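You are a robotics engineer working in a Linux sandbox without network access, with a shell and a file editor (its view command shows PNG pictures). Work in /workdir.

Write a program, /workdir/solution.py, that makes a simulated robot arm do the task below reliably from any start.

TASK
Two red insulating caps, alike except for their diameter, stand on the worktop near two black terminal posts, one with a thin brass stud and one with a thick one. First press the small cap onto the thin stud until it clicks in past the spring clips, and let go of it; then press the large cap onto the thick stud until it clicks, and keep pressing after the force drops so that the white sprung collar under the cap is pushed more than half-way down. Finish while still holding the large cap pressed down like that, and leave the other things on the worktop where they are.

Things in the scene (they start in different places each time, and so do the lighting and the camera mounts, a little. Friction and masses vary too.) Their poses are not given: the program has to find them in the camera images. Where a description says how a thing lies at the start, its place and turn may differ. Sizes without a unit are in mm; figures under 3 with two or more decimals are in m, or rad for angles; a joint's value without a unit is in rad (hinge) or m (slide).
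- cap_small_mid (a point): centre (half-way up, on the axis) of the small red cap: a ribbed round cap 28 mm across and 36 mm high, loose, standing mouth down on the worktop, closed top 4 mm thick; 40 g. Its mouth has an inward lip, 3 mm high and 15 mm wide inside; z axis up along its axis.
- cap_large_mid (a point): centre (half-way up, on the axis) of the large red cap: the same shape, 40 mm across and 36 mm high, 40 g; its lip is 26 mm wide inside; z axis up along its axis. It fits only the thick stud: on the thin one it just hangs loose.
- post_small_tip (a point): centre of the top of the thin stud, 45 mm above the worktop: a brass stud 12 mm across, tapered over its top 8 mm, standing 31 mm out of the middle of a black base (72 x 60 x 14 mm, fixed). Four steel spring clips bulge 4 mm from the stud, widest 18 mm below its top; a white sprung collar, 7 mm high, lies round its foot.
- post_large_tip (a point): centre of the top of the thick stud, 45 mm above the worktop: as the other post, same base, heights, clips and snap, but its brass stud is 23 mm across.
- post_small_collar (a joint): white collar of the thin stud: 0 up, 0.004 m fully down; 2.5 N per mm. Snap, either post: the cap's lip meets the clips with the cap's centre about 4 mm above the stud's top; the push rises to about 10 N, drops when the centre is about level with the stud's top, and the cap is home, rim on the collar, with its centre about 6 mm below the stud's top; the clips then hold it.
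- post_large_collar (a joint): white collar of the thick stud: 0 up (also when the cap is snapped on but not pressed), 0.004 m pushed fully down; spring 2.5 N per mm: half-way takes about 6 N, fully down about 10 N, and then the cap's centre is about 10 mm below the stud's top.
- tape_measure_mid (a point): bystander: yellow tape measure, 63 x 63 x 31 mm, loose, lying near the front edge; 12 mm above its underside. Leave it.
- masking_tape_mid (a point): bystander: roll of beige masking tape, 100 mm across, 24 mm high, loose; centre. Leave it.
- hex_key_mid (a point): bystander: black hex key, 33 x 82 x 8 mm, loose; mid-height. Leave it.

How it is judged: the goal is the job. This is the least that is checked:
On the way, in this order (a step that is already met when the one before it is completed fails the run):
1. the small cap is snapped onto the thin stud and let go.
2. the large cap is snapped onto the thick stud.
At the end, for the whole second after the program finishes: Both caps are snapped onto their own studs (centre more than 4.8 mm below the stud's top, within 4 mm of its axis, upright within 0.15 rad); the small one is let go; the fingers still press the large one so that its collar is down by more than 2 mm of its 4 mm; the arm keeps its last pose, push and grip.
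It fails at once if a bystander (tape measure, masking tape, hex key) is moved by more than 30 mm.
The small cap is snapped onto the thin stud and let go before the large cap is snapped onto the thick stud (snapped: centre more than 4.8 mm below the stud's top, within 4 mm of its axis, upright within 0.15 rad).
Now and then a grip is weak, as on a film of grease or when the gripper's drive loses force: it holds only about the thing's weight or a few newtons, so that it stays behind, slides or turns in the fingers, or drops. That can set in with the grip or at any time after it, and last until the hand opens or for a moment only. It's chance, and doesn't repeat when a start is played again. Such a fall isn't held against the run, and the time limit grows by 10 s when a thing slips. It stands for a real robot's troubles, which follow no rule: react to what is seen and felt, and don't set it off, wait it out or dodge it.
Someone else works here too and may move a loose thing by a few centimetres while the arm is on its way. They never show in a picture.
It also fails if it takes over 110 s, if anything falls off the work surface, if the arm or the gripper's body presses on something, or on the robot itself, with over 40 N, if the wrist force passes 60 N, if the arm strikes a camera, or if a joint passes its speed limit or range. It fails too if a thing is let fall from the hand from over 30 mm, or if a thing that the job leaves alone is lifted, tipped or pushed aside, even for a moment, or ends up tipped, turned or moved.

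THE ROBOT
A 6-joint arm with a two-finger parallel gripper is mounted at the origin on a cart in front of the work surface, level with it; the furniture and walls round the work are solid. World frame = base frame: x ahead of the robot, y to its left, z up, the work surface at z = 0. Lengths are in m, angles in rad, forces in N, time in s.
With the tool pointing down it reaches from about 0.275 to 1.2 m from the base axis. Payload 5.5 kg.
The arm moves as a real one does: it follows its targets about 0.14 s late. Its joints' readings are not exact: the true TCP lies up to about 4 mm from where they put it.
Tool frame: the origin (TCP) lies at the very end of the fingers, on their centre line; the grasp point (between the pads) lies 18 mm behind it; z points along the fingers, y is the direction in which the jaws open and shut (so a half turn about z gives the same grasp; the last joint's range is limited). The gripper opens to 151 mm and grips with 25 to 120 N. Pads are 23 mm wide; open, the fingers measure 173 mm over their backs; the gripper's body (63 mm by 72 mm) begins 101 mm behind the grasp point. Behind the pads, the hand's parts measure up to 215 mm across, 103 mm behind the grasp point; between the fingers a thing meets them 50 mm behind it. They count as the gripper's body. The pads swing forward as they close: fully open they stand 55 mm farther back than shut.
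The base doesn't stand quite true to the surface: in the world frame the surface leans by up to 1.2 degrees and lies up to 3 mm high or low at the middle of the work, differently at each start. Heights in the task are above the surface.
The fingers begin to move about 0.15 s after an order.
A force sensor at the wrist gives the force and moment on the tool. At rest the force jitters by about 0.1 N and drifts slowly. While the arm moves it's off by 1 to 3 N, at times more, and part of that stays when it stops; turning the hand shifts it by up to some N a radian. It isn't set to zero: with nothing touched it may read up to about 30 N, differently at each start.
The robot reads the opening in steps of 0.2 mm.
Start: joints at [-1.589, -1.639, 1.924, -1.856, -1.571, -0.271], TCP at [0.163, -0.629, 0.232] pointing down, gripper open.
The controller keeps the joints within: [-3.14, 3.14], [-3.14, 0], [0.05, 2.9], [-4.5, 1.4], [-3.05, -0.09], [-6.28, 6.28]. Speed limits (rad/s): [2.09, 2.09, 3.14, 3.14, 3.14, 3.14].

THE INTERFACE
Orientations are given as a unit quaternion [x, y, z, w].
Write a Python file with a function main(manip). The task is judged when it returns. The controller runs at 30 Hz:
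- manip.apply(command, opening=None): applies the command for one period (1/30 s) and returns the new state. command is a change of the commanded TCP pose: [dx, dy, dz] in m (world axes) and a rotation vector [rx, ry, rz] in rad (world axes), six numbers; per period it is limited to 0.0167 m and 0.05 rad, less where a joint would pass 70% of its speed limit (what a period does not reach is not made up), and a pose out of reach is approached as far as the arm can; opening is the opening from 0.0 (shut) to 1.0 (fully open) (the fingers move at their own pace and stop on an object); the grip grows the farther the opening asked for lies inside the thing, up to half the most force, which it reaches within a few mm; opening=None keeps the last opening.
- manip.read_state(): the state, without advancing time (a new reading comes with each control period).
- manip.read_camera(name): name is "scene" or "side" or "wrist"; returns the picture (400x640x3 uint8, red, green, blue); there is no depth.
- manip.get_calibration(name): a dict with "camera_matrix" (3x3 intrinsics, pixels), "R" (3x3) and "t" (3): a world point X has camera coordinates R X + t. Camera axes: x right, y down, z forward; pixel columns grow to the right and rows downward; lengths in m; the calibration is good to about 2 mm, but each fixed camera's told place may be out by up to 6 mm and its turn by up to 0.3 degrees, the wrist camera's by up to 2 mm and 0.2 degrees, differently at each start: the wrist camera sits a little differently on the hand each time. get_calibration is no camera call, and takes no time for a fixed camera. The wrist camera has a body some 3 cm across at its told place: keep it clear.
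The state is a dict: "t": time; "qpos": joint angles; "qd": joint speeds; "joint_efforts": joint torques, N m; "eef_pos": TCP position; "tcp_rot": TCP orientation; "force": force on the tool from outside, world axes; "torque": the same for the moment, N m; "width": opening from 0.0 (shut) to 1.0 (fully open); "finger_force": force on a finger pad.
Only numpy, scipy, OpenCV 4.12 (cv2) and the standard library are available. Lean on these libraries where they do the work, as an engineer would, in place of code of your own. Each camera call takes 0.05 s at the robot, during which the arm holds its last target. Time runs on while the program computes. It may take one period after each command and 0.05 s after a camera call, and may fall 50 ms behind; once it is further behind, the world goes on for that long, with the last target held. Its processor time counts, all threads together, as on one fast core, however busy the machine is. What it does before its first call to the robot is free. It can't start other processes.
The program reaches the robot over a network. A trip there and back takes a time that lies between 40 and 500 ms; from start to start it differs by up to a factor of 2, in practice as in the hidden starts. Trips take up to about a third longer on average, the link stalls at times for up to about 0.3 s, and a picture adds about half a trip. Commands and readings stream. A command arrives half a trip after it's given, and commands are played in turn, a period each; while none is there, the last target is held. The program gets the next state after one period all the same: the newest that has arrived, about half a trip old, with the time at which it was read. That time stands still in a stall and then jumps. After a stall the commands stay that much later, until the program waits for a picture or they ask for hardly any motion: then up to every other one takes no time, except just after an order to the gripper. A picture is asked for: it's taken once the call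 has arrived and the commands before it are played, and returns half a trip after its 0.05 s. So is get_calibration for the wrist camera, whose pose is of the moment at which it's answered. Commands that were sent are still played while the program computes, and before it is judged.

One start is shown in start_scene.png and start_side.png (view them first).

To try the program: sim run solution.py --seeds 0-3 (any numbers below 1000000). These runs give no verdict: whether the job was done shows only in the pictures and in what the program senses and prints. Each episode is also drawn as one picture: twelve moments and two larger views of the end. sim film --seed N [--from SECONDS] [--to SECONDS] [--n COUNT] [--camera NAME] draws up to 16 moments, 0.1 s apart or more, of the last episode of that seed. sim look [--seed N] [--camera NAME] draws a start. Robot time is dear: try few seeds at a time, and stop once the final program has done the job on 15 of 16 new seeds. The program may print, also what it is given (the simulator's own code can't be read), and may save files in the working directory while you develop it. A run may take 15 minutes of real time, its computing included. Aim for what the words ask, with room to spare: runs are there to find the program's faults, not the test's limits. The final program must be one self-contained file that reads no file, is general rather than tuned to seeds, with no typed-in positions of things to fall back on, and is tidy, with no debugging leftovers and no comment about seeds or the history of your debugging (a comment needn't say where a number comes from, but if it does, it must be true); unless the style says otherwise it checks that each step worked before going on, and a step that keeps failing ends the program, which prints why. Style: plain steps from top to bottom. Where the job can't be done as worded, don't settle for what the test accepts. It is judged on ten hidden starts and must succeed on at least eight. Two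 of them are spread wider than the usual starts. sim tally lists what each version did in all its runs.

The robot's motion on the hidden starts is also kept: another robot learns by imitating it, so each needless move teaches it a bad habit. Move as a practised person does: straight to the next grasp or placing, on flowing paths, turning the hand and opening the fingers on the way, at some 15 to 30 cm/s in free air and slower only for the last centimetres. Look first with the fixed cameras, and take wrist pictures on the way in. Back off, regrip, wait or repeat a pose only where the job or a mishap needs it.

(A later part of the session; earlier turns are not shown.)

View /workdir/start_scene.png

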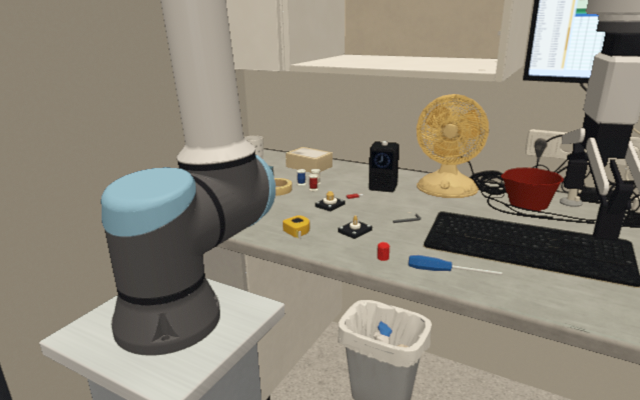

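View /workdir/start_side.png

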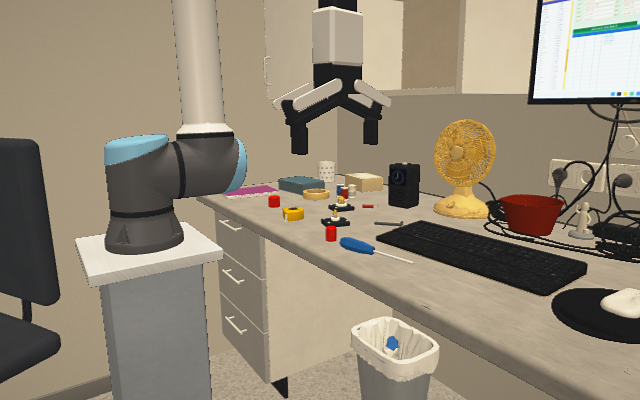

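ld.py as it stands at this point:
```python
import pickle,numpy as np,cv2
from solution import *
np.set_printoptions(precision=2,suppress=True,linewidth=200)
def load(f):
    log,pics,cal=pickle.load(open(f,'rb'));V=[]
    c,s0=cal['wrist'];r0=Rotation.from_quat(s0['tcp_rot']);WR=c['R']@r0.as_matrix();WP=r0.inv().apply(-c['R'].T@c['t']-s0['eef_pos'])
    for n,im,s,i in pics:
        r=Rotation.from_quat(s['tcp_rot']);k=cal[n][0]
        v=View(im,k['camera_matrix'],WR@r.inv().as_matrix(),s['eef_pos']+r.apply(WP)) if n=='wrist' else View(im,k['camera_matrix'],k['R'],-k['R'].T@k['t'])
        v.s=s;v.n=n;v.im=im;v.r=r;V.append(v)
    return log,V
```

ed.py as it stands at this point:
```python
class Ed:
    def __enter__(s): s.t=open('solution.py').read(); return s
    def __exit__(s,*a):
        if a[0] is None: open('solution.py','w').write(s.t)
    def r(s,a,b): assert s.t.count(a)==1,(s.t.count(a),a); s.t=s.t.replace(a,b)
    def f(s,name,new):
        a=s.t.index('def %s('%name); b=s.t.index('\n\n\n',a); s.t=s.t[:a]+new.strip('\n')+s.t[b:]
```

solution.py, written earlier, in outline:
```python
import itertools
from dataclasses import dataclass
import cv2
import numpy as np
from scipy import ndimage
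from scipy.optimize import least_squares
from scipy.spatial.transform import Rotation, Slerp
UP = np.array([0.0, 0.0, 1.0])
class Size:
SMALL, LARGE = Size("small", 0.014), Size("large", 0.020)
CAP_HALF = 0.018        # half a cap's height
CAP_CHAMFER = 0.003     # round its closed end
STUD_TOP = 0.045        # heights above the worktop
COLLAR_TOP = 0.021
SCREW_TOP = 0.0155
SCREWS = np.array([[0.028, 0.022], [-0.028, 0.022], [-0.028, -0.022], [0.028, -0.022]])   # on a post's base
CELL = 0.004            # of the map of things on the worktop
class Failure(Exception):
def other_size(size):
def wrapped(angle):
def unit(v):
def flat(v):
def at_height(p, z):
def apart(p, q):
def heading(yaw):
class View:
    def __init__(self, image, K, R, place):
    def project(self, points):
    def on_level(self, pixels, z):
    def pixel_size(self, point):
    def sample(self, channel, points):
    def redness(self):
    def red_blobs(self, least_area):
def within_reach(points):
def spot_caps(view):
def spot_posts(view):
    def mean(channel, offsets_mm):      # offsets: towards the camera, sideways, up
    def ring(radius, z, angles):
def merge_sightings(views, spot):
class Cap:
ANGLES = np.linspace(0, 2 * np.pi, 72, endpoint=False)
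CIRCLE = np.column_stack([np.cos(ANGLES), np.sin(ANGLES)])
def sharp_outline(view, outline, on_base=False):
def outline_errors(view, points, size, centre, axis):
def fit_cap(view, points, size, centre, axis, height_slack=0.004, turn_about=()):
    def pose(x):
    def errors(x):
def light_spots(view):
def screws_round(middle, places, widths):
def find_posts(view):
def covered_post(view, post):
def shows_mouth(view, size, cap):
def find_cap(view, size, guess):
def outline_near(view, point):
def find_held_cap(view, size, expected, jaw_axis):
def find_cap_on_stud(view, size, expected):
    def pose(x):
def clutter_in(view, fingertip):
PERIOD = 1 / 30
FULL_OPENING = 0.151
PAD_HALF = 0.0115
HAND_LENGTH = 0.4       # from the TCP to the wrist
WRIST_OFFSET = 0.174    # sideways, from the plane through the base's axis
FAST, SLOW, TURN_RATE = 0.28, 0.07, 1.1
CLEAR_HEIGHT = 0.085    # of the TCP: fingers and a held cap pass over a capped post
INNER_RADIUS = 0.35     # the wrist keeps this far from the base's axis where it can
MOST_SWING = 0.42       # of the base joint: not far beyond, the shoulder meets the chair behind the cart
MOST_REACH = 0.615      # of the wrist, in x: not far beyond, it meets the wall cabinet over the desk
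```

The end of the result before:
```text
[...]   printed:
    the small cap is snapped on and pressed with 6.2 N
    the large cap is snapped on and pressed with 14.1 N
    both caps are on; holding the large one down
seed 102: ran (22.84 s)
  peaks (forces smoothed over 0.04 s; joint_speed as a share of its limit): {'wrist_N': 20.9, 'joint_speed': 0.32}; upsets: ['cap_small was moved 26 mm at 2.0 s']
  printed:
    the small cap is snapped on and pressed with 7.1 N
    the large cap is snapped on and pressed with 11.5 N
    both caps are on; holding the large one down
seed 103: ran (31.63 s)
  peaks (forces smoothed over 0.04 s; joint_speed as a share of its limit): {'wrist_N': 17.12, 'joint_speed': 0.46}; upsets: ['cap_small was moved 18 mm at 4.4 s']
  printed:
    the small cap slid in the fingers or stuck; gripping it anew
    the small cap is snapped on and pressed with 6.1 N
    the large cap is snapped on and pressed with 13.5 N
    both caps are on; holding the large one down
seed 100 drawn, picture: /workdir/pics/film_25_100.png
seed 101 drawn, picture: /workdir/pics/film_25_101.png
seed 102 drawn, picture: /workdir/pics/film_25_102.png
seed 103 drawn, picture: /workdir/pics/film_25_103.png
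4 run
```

```bash
cd /workdir; python3 - <<'E'
from ld import *
for f,t,c in (('847127',2.9,(.454,-.248)),('845985',3.7,(.495,.223)),('847062',4.6,(.4456,.2838)),('846607',2.5,(.368,-.281)),('846629',3.4,(.5415,-.105))):
    log,V=load(f'd/r_{f}.pkl');s=min(log,key=lambda x:abs(x[2]['t']-t))[2];c=np.r_[c,.018]
    print(f,'moved at dist',round(np.linalg.norm(s['eef_pos']-c),3),'horiz',round(apart(s['eef_pos'],c),3),'pic t',V[2].s['t'],'dist',round(np.linalg.norm(V[2].s['eef_pos']-c),3))
E
python3 -c "
import cv2,numpy as np
cv2.imwrite('m.png',np.vstack([cv2.imread(f'pics/film_25_{s}.png')[675:] for s in range(100,104)]))"
```

View /workdir/m.png

```text
847127 moved at dist 0.192 horiz 0.158 pic t 3.7583 dist 0.082
845985 moved at dist 0.316 horiz 0.297 pic t 4.8333 dist 0.1
847062 moved at dist 0.201 horiz 0.181 pic t 5.2917 dist 0.089
846607 moved at dist 0.158 horiz 0.116 pic t 3.275 dist 0.067
846629 moved at dist 0.227 horiz 0.202 pic t 4.225 dist 0.09
```

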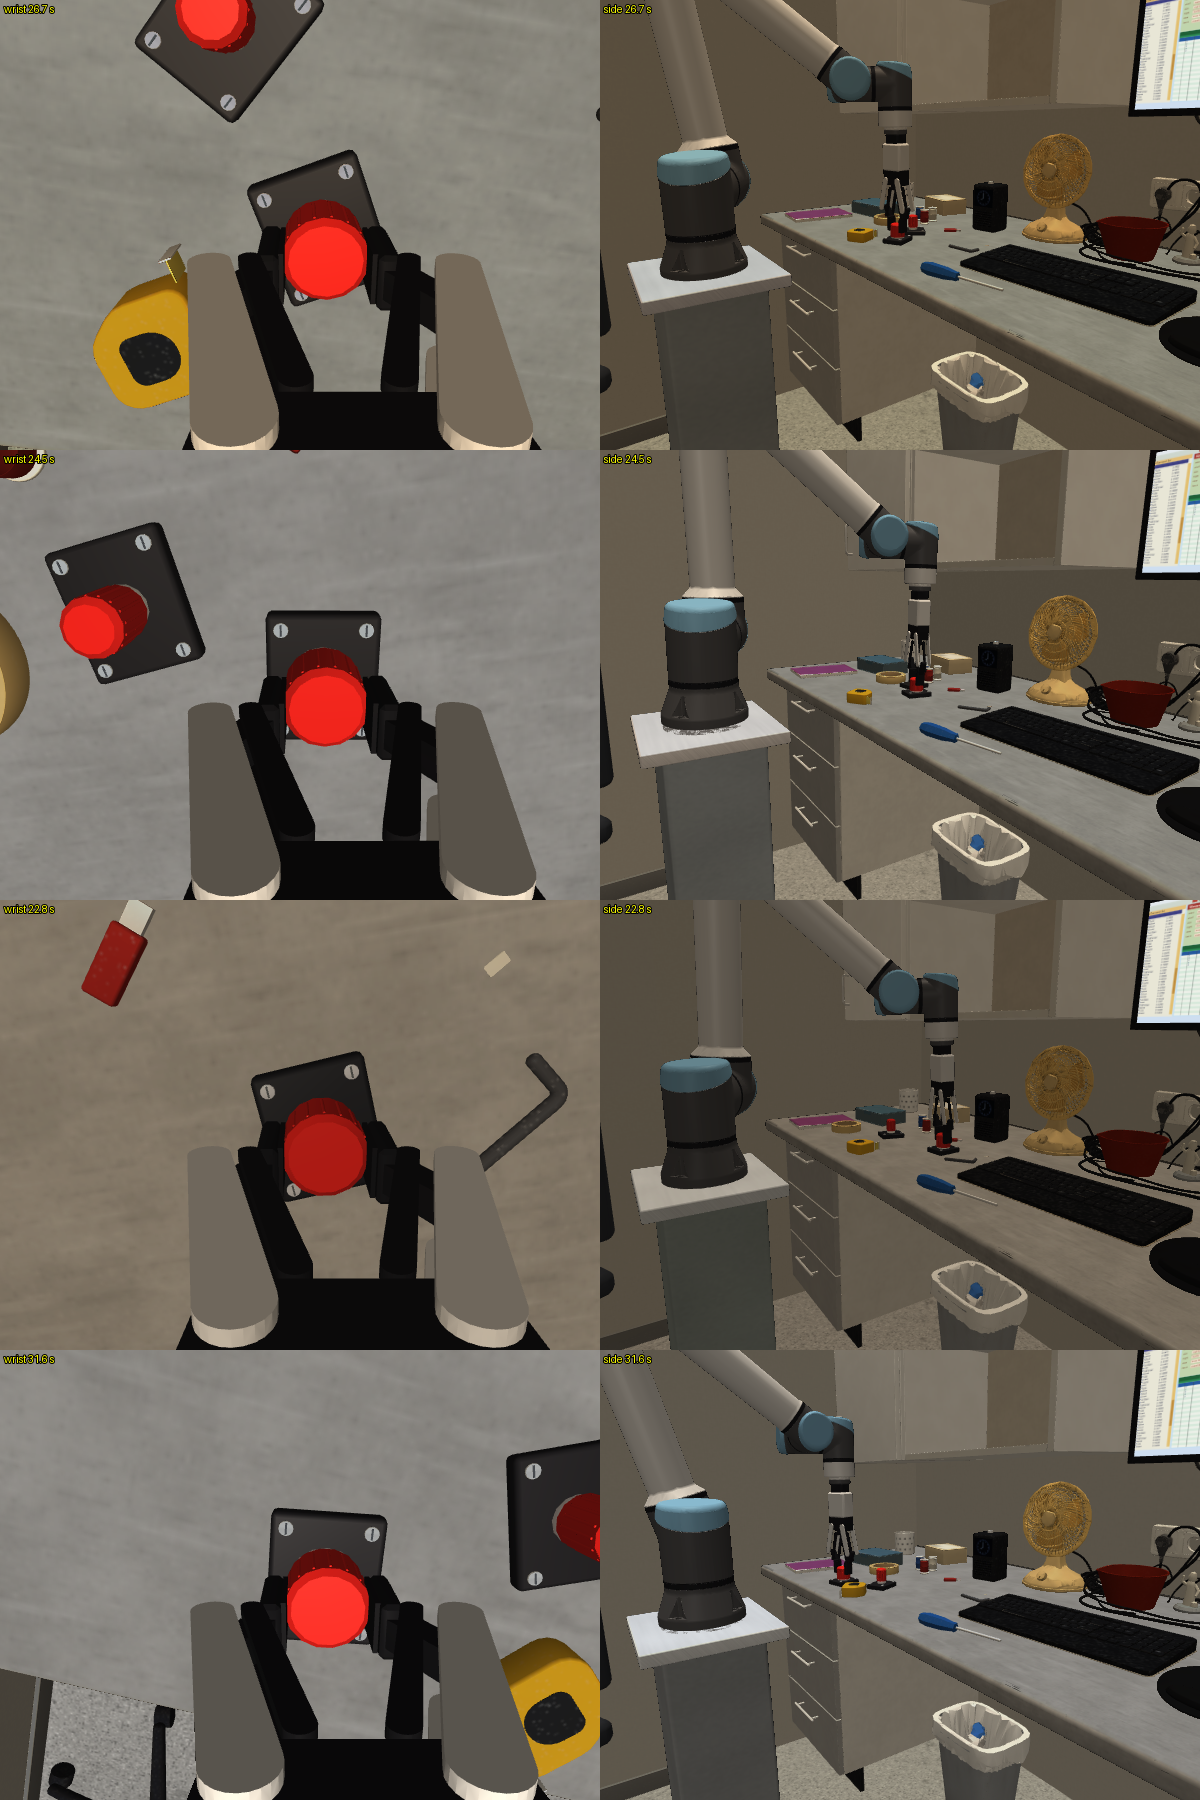

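```bash
cd /workdir; python3 - <<'E'
from ed import Ed
with Ed() as e:
    e.r("Rotation, Slerp","Rotation");e.r("COLLAR_TOP = 0.021\n","")
    e.r("height_slack=0.004, ","height_slack, ")
    e.r("so camera and joint errors cancel","so camera and joint errors mostly cancel")
    e.r("    seen = np.vstack([screws_round(view.on_level(view.project(middle), SCREW_TOP), *spots) for spots in light_spots(view)])","    apparent = view.on_level(view.project(middle), SCREW_TOP)\n    seen = np.vstack([screws_round(apparent, *spots) for spots in light_spots(view)])")
    e.r("    return post + flat(np.linalg.solve(outward.T @ outward + 0.3 * np.eye(2), (lengths - np.hypot(*SCREWS[0])) @ outward))","    shift = np.linalg.solve(outward.T @ outward + 0.3 * np.eye(2), (lengths - np.hypot(*SCREWS[0])) @ outward)\n    return post + flat(shift)")
    e.r("np.vstack([cap.centre + CAP_HALF * cap.axis + share * size.radius * circle for share in (0.15, 0.3, 0.45, 0.6)])\n    shade = view.sample(view.rgb[..., 0], disc)","np.vstack([share * size.radius * circle for share in (0.15, 0.3, 0.45, 0.6)])\n    shade = view.sample(view.rgb[..., 0], cap.centre + CAP_HALF * cap.axis + disc)")
    e.r('''first standing it up if it has fallen over."""
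    for _ in range(2 * TRIES):''','''first standing it up if it has fallen over."""
    before = None
    for _ in range(3 * TRIES):''')
    e.r('''            continue
        again = look_for_cap(arm, job, size, cap.centre)
        if again and apart(again.centre, cap.centre) < 0.002:       # it has stopped rolling
            print(f"standing the {size.name} cap up")
            if grip_fallen(arm, job, size, again):
                set_down(arm, job, size)
''','''        elif before is None or apart(before, cap.centre) > 0.004:       # it may still be rolling: look once more
            before = cap.centre
        else:
            print(f"standing the {size.name} cap up")
            before = None
            if grip_fallen(arm, job, size, cap):
                set_down(arm, job, size)
''')
    e.r('''cap slid in the fingers or stuck; gripping it anew")''','''cap slid or stuck, with {arm.state['finger_force']:.0f} N on the pads; gripping anew")''')
E
python3 -m py_compile solution.py; grep -n -i -e DBG -e seed -e 'open(' solution.py; sim run solution.py --seeds 200-207
```

```text
seed 200: ran (23.25 s)
  peaks (forces smoothed over 0.04 s; joint_speed as a share of its limit): {'wrist_N': 20.94, 'joint_speed': 0.39}
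  printed:
    the small cap is snapped on and pressed with 7.2 N
    the large cap is snapped on and pressed with 11.3 N
    both caps are on; holding the large one down
seed 201: ran (25.38 s)
  peaks (forces smoothed over 0.04 s; joint_speed as a share of its limit): {'wrist_N': 17.82, 'joint_speed': 0.5}
  printed:
    the small cap is snapped on and pressed with 7.1 N
    the large cap is snapped on and pressed with 10.5 N
    both caps are on; holding the large one down
seed 202: ran (25.31 s)
  peaks (forces smoothed over 0.04 s; joint_speed as a share of its limit): {'wrist_N': 20.25, 'joint_speed': 0.5}
  printed:
    the small cap is snapped on and pressed with 7.0 N
    the large cap is snapped on and pressed with 10.6 N
    both caps are on; holding the large one down
seed 203: ran (22.81 s)
  peaks (forces smoothed over 0.04 s; joint_speed as a share of its limit): {'wrist_N': 19.78, 'joint_speed': 0.51}; upsets: ['cap_small was moved 23 mm at 3.6 s']
  printed:
    the small cap is snapped on and pressed with 6.7 N
    the large cap is snapped on and pressed with 10.3 N
    both caps are on; holding the large one down
seed 204: ran (26.46 s)
  peaks (forces smoothed over 0.04 s; joint_speed as a share of its limit): {'wrist_N': 18.22, 'joint_speed': 0.41}
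  printed:
    the small cap is snapped on and pressed with 6.9 N
    the large cap is snapped on and pressed with 16.0 N
    both caps are on; holding the large one down
seed 205: ran (23.29 s)
  peaks (forces smoothed over 0.04 s; joint_speed as a share of its limit): {'wrist_N': 17.32, 'joint_speed': 0.37}; upsets: ['cap_small was moved 21 mm at 3.9 s']
  printed:
    the small cap is snapped on and pressed with 6.4 N
    the large cap is snapped on and pressed with 11.9 N
    both caps are on; holding the large one down
seed 206: ran (27.15 s)
  peaks (forces smoothed over 0.04 s; joint_speed as a share of its limit): {'wrist_N': 26.33, 'joint_speed': 0.41}; upsets: ['cap_small was moved 22 mm at 4.8 s']
  printed:
    the small cap is snapped on and pressed with 7.7 N
    the large cap is snapped on and pressed with 10.0 N
    both caps are on; holding the large one down
seed 207: ran (26.22 s)
  peaks (forces smoothed over 0.04 s; joint_speed as a share of its limit): {'wrist_N': 14.83, 'joint_speed': 0.51}; upsets: ['cap_small was moved 16 mm at 2.5 s']
  printed:
    the small cap is snapped on and pressed with 7.5 N
    the large cap is snapped on and pressed with 10.2 N
    both caps are on; holding the large one down
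seed 200 drawn, picture: /workdir/pics/film_33_200.png
seed 201 drawn, picture: /workdir/pics/film_33_201.png
seed 202 drawn, picture: /workdir/pics/film_33_202.png
seed 203 drawn, picture: /workdir/pics/film_33_203.png
seed 204 drawn, picture: /workdir/pics/film_33_204.png
seed 205 drawn, picture: /workdir/pics/film_33_205.png
seed 206 drawn, picture: /workdir/pics/film_33_206.png
seed 207 drawn, picture: /workdir/pics/film_33_207.png
8 run
```

```bash
cd /workdir; sim run solution.py --seeds 208-215; python3 -c "
import cv2,numpy as np,glob
a=[]
for s in range(200,216):
    im=cv2.imread(glob.glob(f'pics/film_*_{s}.png')[0]);t=np.hstack([cv2.resize(im[775:1045,190:460],(240,240)),cv2.resize(im[840:970,805:1005],(370,240),interpolation=cv2.INTER_CUBIC)]);cv2.putText(t,str(s),(3,18),0,.6,(0,255,0),2);a.append(t)
a+=[a[0]*0]*2
cv2.imwrite('m.png',np.vstack([np.hstack(a[i:i+3]) for i in range(0,18,3)]))"; sim tally
```

View /workdir/m.png

```text
seed 208: ran (24.23 s)
  peaks (forces smoothed over 0.04 s; joint_speed as a share of its limit): {'wrist_N': 23.22, 'joint_speed': 0.3}
  printed:
    the small cap is snapped on and pressed with 7.7 N
    the large cap is snapped on and pressed with 13.3 N
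    both caps are on; holding the large one down
seed 209: ran (26.01 s)
  peaks (forces smoothed over 0.04 s; joint_speed as a share of its limit): {'wrist_N': 19.98, 'joint_speed': 0.31}
  printed:
    the small cap is snapped on and pressed with 6.5 N
    the large cap is snapped on and pressed with 10.3 N
    both caps are on; holding the large one down
seed 210: ran (22.87 s, 0.05 s of it while the program computed)
  peaks (forces smoothed over 0.04 s; joint_speed as a share of its limit): {'wrist_N': 19.91, 'joint_speed': 0.34}; upsets: ['cap_small was moved 23 mm at 2.8 s']
  printed:
    the small cap is snapped on and pressed with 7.1 N
    the large cap is snapped on and pressed with 12.9 N
    both caps are on; holding the large one down
seed 211: ran (24.44 s)
  peaks (forces smoothed over 0.04 s; joint_speed as a share of its limit): {'wrist_N': 20.23, 'joint_speed': 0.3}; upsets: ['cap_small was moved 22 mm at 3.2 s']
  printed:
    the small cap is snapped on and pressed with 7.4 N
    the large cap is snapped on and pressed with 11.2 N
    both caps are on; holding the large one down
seed 212: ran (26.9 s)
  peaks (forces smoothed over 0.04 s; joint_speed as a share of its limit): {'wrist_N': 23.37, 'joint_speed': 0.4}
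  printed:
    the small cap is snapped on and pressed with 7.6 N
    the large cap is snapped on and pressed with 10.3 N
    both caps are on; holding the large one down
seed 213: ran (25.08 s)
  peaks (forces smoothed over 0.04 s; joint_speed as a share of its limit): {'wrist_N': 20.62, 'joint_speed': 0.52}
  printed:
    the small cap is snapped on and pressed with 6.9 N
    the large cap is snapped on and pressed with 11.3 N
    both caps are on; holding the large one down
seed 214: ran (25.02 s)
  peaks (forces smoothed over 0.04 s; joint_speed as a share of its limit): {'wrist_N': 21.54, 'joint_speed': 0.49}; upsets: ['cap_small was moved 24 mm at 3.6 s']
  printed:
    the small cap is snapped on and pressed with 6.9 N
    the large cap is snapped on and pressed with 15.8 N
    both caps are on; holding the large one down
seed 215: ran (26.27 s)
  peaks (forces smoothed over 0.04 s; joint_speed as a share of its limit): {'wrist_N': 18.96, 'joint_speed': 0.42}; upsets: ['cap_small was moved 25 mm at 3.9 s']
  printed:
    the small cap is snapped on and pressed with 7.4 N
    the large cap is snapped on and pressed with 11.7 N
    both caps are on; holding the large one down
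seed 208 drawn, picture: /workdir/pics/film_41_208.png
seed 209 drawn, picture: /workdir/pics/film_41_209.png
seed 210 drawn, picture: /workdir/pics/film_41_210.png
seed 211 drawn, picture: /workdir/pics/film_41_211.png
seed 212 drawn, picture: /workdir/pics/film_41_212.png
seed 213 drawn, picture: /workdir/pics/film_41_213.png
seed 214 drawn, picture: /workdir/pics/film_41_214.png
seed 215 drawn, picture: /workdir/pics/film_41_215.png
8 run
version 1, p0.py: 1 runs, on seeds 0; peak wrist force 0 N, highest fall 0 mm, largest shift of a thing to be left alone 0 mm
version 2, p1.py: 1 runs, on seeds 0; peak wrist force 14 N, highest fall 0 mm, largest shift of a thing to be left alone 0 mm
version 3, dev.py: 2 runs, on seeds 0-1; peak wrist force 26 N, highest fall 2 mm, largest shift of a thing to be left alone 0 mm
version 4, dev.py: 2 runs, on seeds 0-1; peak wrist force 40 N, highest fall 0 mm, largest shift of a thing to be left alone 0 mm
version 5, dev.py: 4 runs, on seeds 2-5; peak wrist force 48 N, highest fall 0 mm, largest shift of a thing to be left alone 0 mm
version 6, dev.py: 4 runs, on seeds 5-8; peak wrist force 20 N, highest fall 0 mm, largest shift of a thing to be left alone 0 mm
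version 7, dev.py: 3 runs, on seeds 9-11; peak wrist force 64 N, highest fall 58 mm, largest shift of a thing to be left alone 0 mm
version 8, dev.py: 3 runs, on seeds 9-11; peak wrist force 45 N, highest fall 53 mm, largest shift of a thing to be left alone 0 mm
version 9, dev.py: 1 runs, on seeds 18; peak wrist force 18 N, highest fall 1 mm, largest shift of a thing to be left alone 0 mm
version 10, solution.py: 4 runs, on seeds 100-103; peak wrist force 21 N, highest fall 0 mm, largest shift of a thing to be left alone 0 mm
version 11, solution.py as it stands: 16 runs, on seeds 200-215; peak wrist force 26 N, highest fall 0 mm, largest shift of a thing to be left alone 0 mm
```

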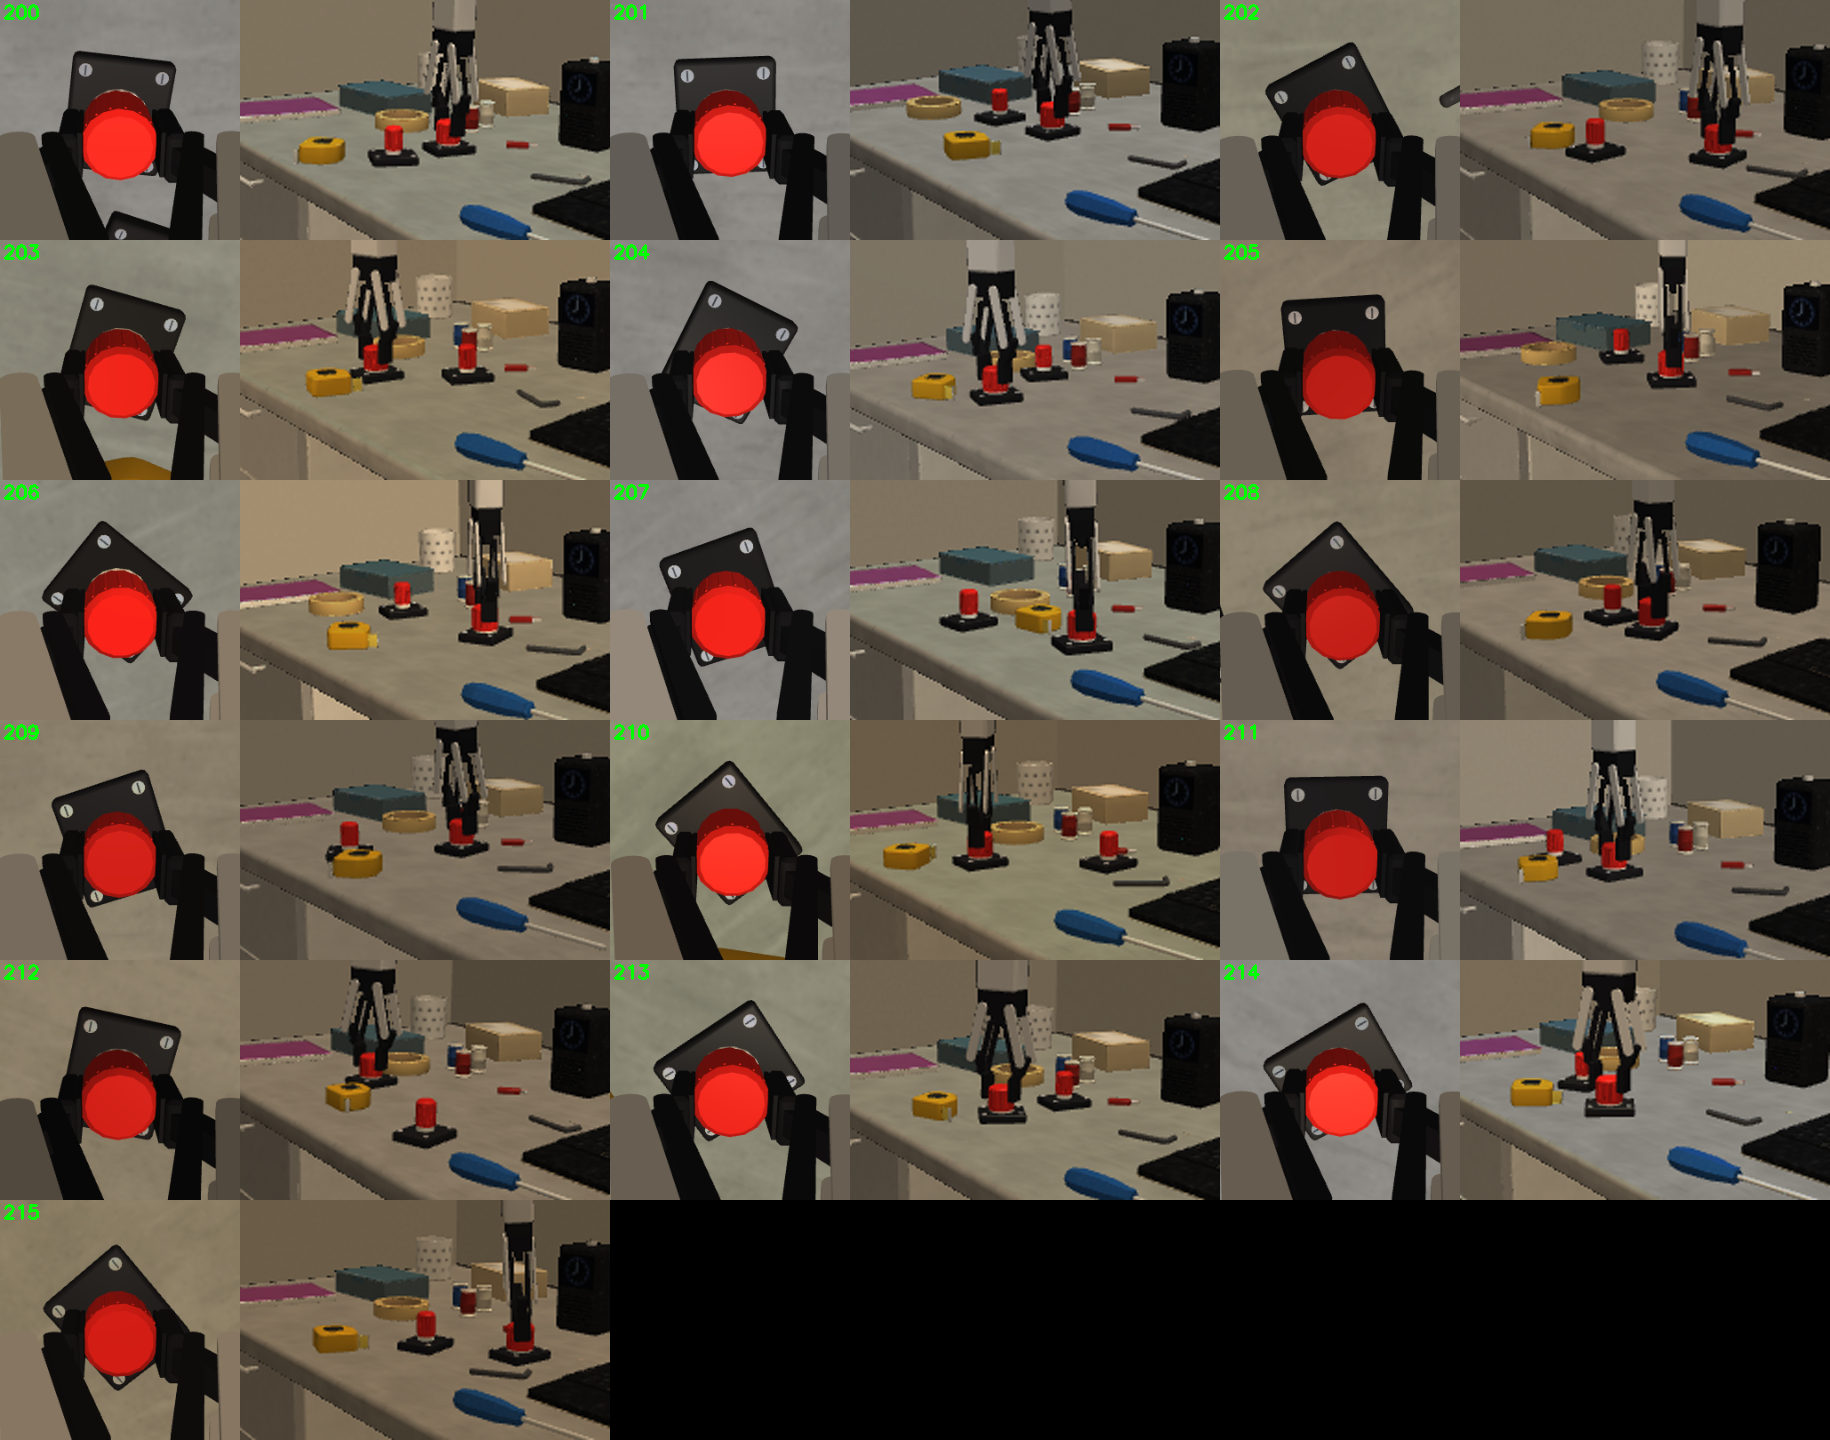

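```bash
cd /workdir; python3 - <<'E'
import solution as S, numpy as np
from solution import *
class M:   # ideal kinematic stand-in for the robot
    def __init__(s): s.p=np.array([.5,0,.085]);s.r=hand_rotation(0,0);s.w=1;s.T=[]
    def read_state(s): return dict(eef_pos=s.p,tcp_rot=s.r.as_quat(),width=max(s.w,.038/.151),finger_force=60*(s.w<.038/.151),force=np.zeros(3),qd=np.zeros(6))
    def get_calibration(s,n): return dict(camera_matrix=np.eye(3),R=np.eye(3),t=np.zeros(3))
    def apply(s,c,o):
        s.p=s.p+c[:3];s.r=Rotation.from_rotvec(c[3:])*s.r;s.w=o;z=s.r.apply(UP);s.T.append((max((s.p-l*z)[0] for l in(.3,.4)),base_swing(s.p-.4*z),np.linalg.norm(c[3:])));return s.read_state()
for c,a,spot in (((.663,-.013),(-.4456,.8952),(.449,.135)),((.488,.307),(-.978,.208),(.485,.305)),((.451,.173),(-.81,.586),(.45,.173))):
    m=M();arm=Arm(m);job=Job({},{SMALL:np.array([.42,-.01,.045]),LARGE:np.array([.48,-.1,.045])});job.free_spot[LARGE]=np.r_[spot,.018]
    L=Cap(np.r_[c,.02],np.r_[a,0],.2);seq=iter([L,L,Cap(np.r_[spot,.018],UP,.2)])
    S.look_for_cap=lambda *x:next(seq);job.caps[LARGE]=L.centre
    pick_up(arm,job,LARGE);print('max wrist x, base swing, turn/period',np.max(m.T,0).round(3))
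E
sim tally | tail -1
```

```text
standing the large cap up
max wrist x, base swing, turn/period [0.615 0.174 0.037]
standing the large cap up
max wrist x, base swing, turn/period [0.5   0.277 0.037]
standing the large cap up
max wrist x, base swing, turn/period [0.611 0.48  0.037]
version 11, solution.py as it stands: 16 runs, on seeds 200-215; peak wrist force 26 N, highest fall 0 mm, largest shift of a thing to be left alone 0 mm
```

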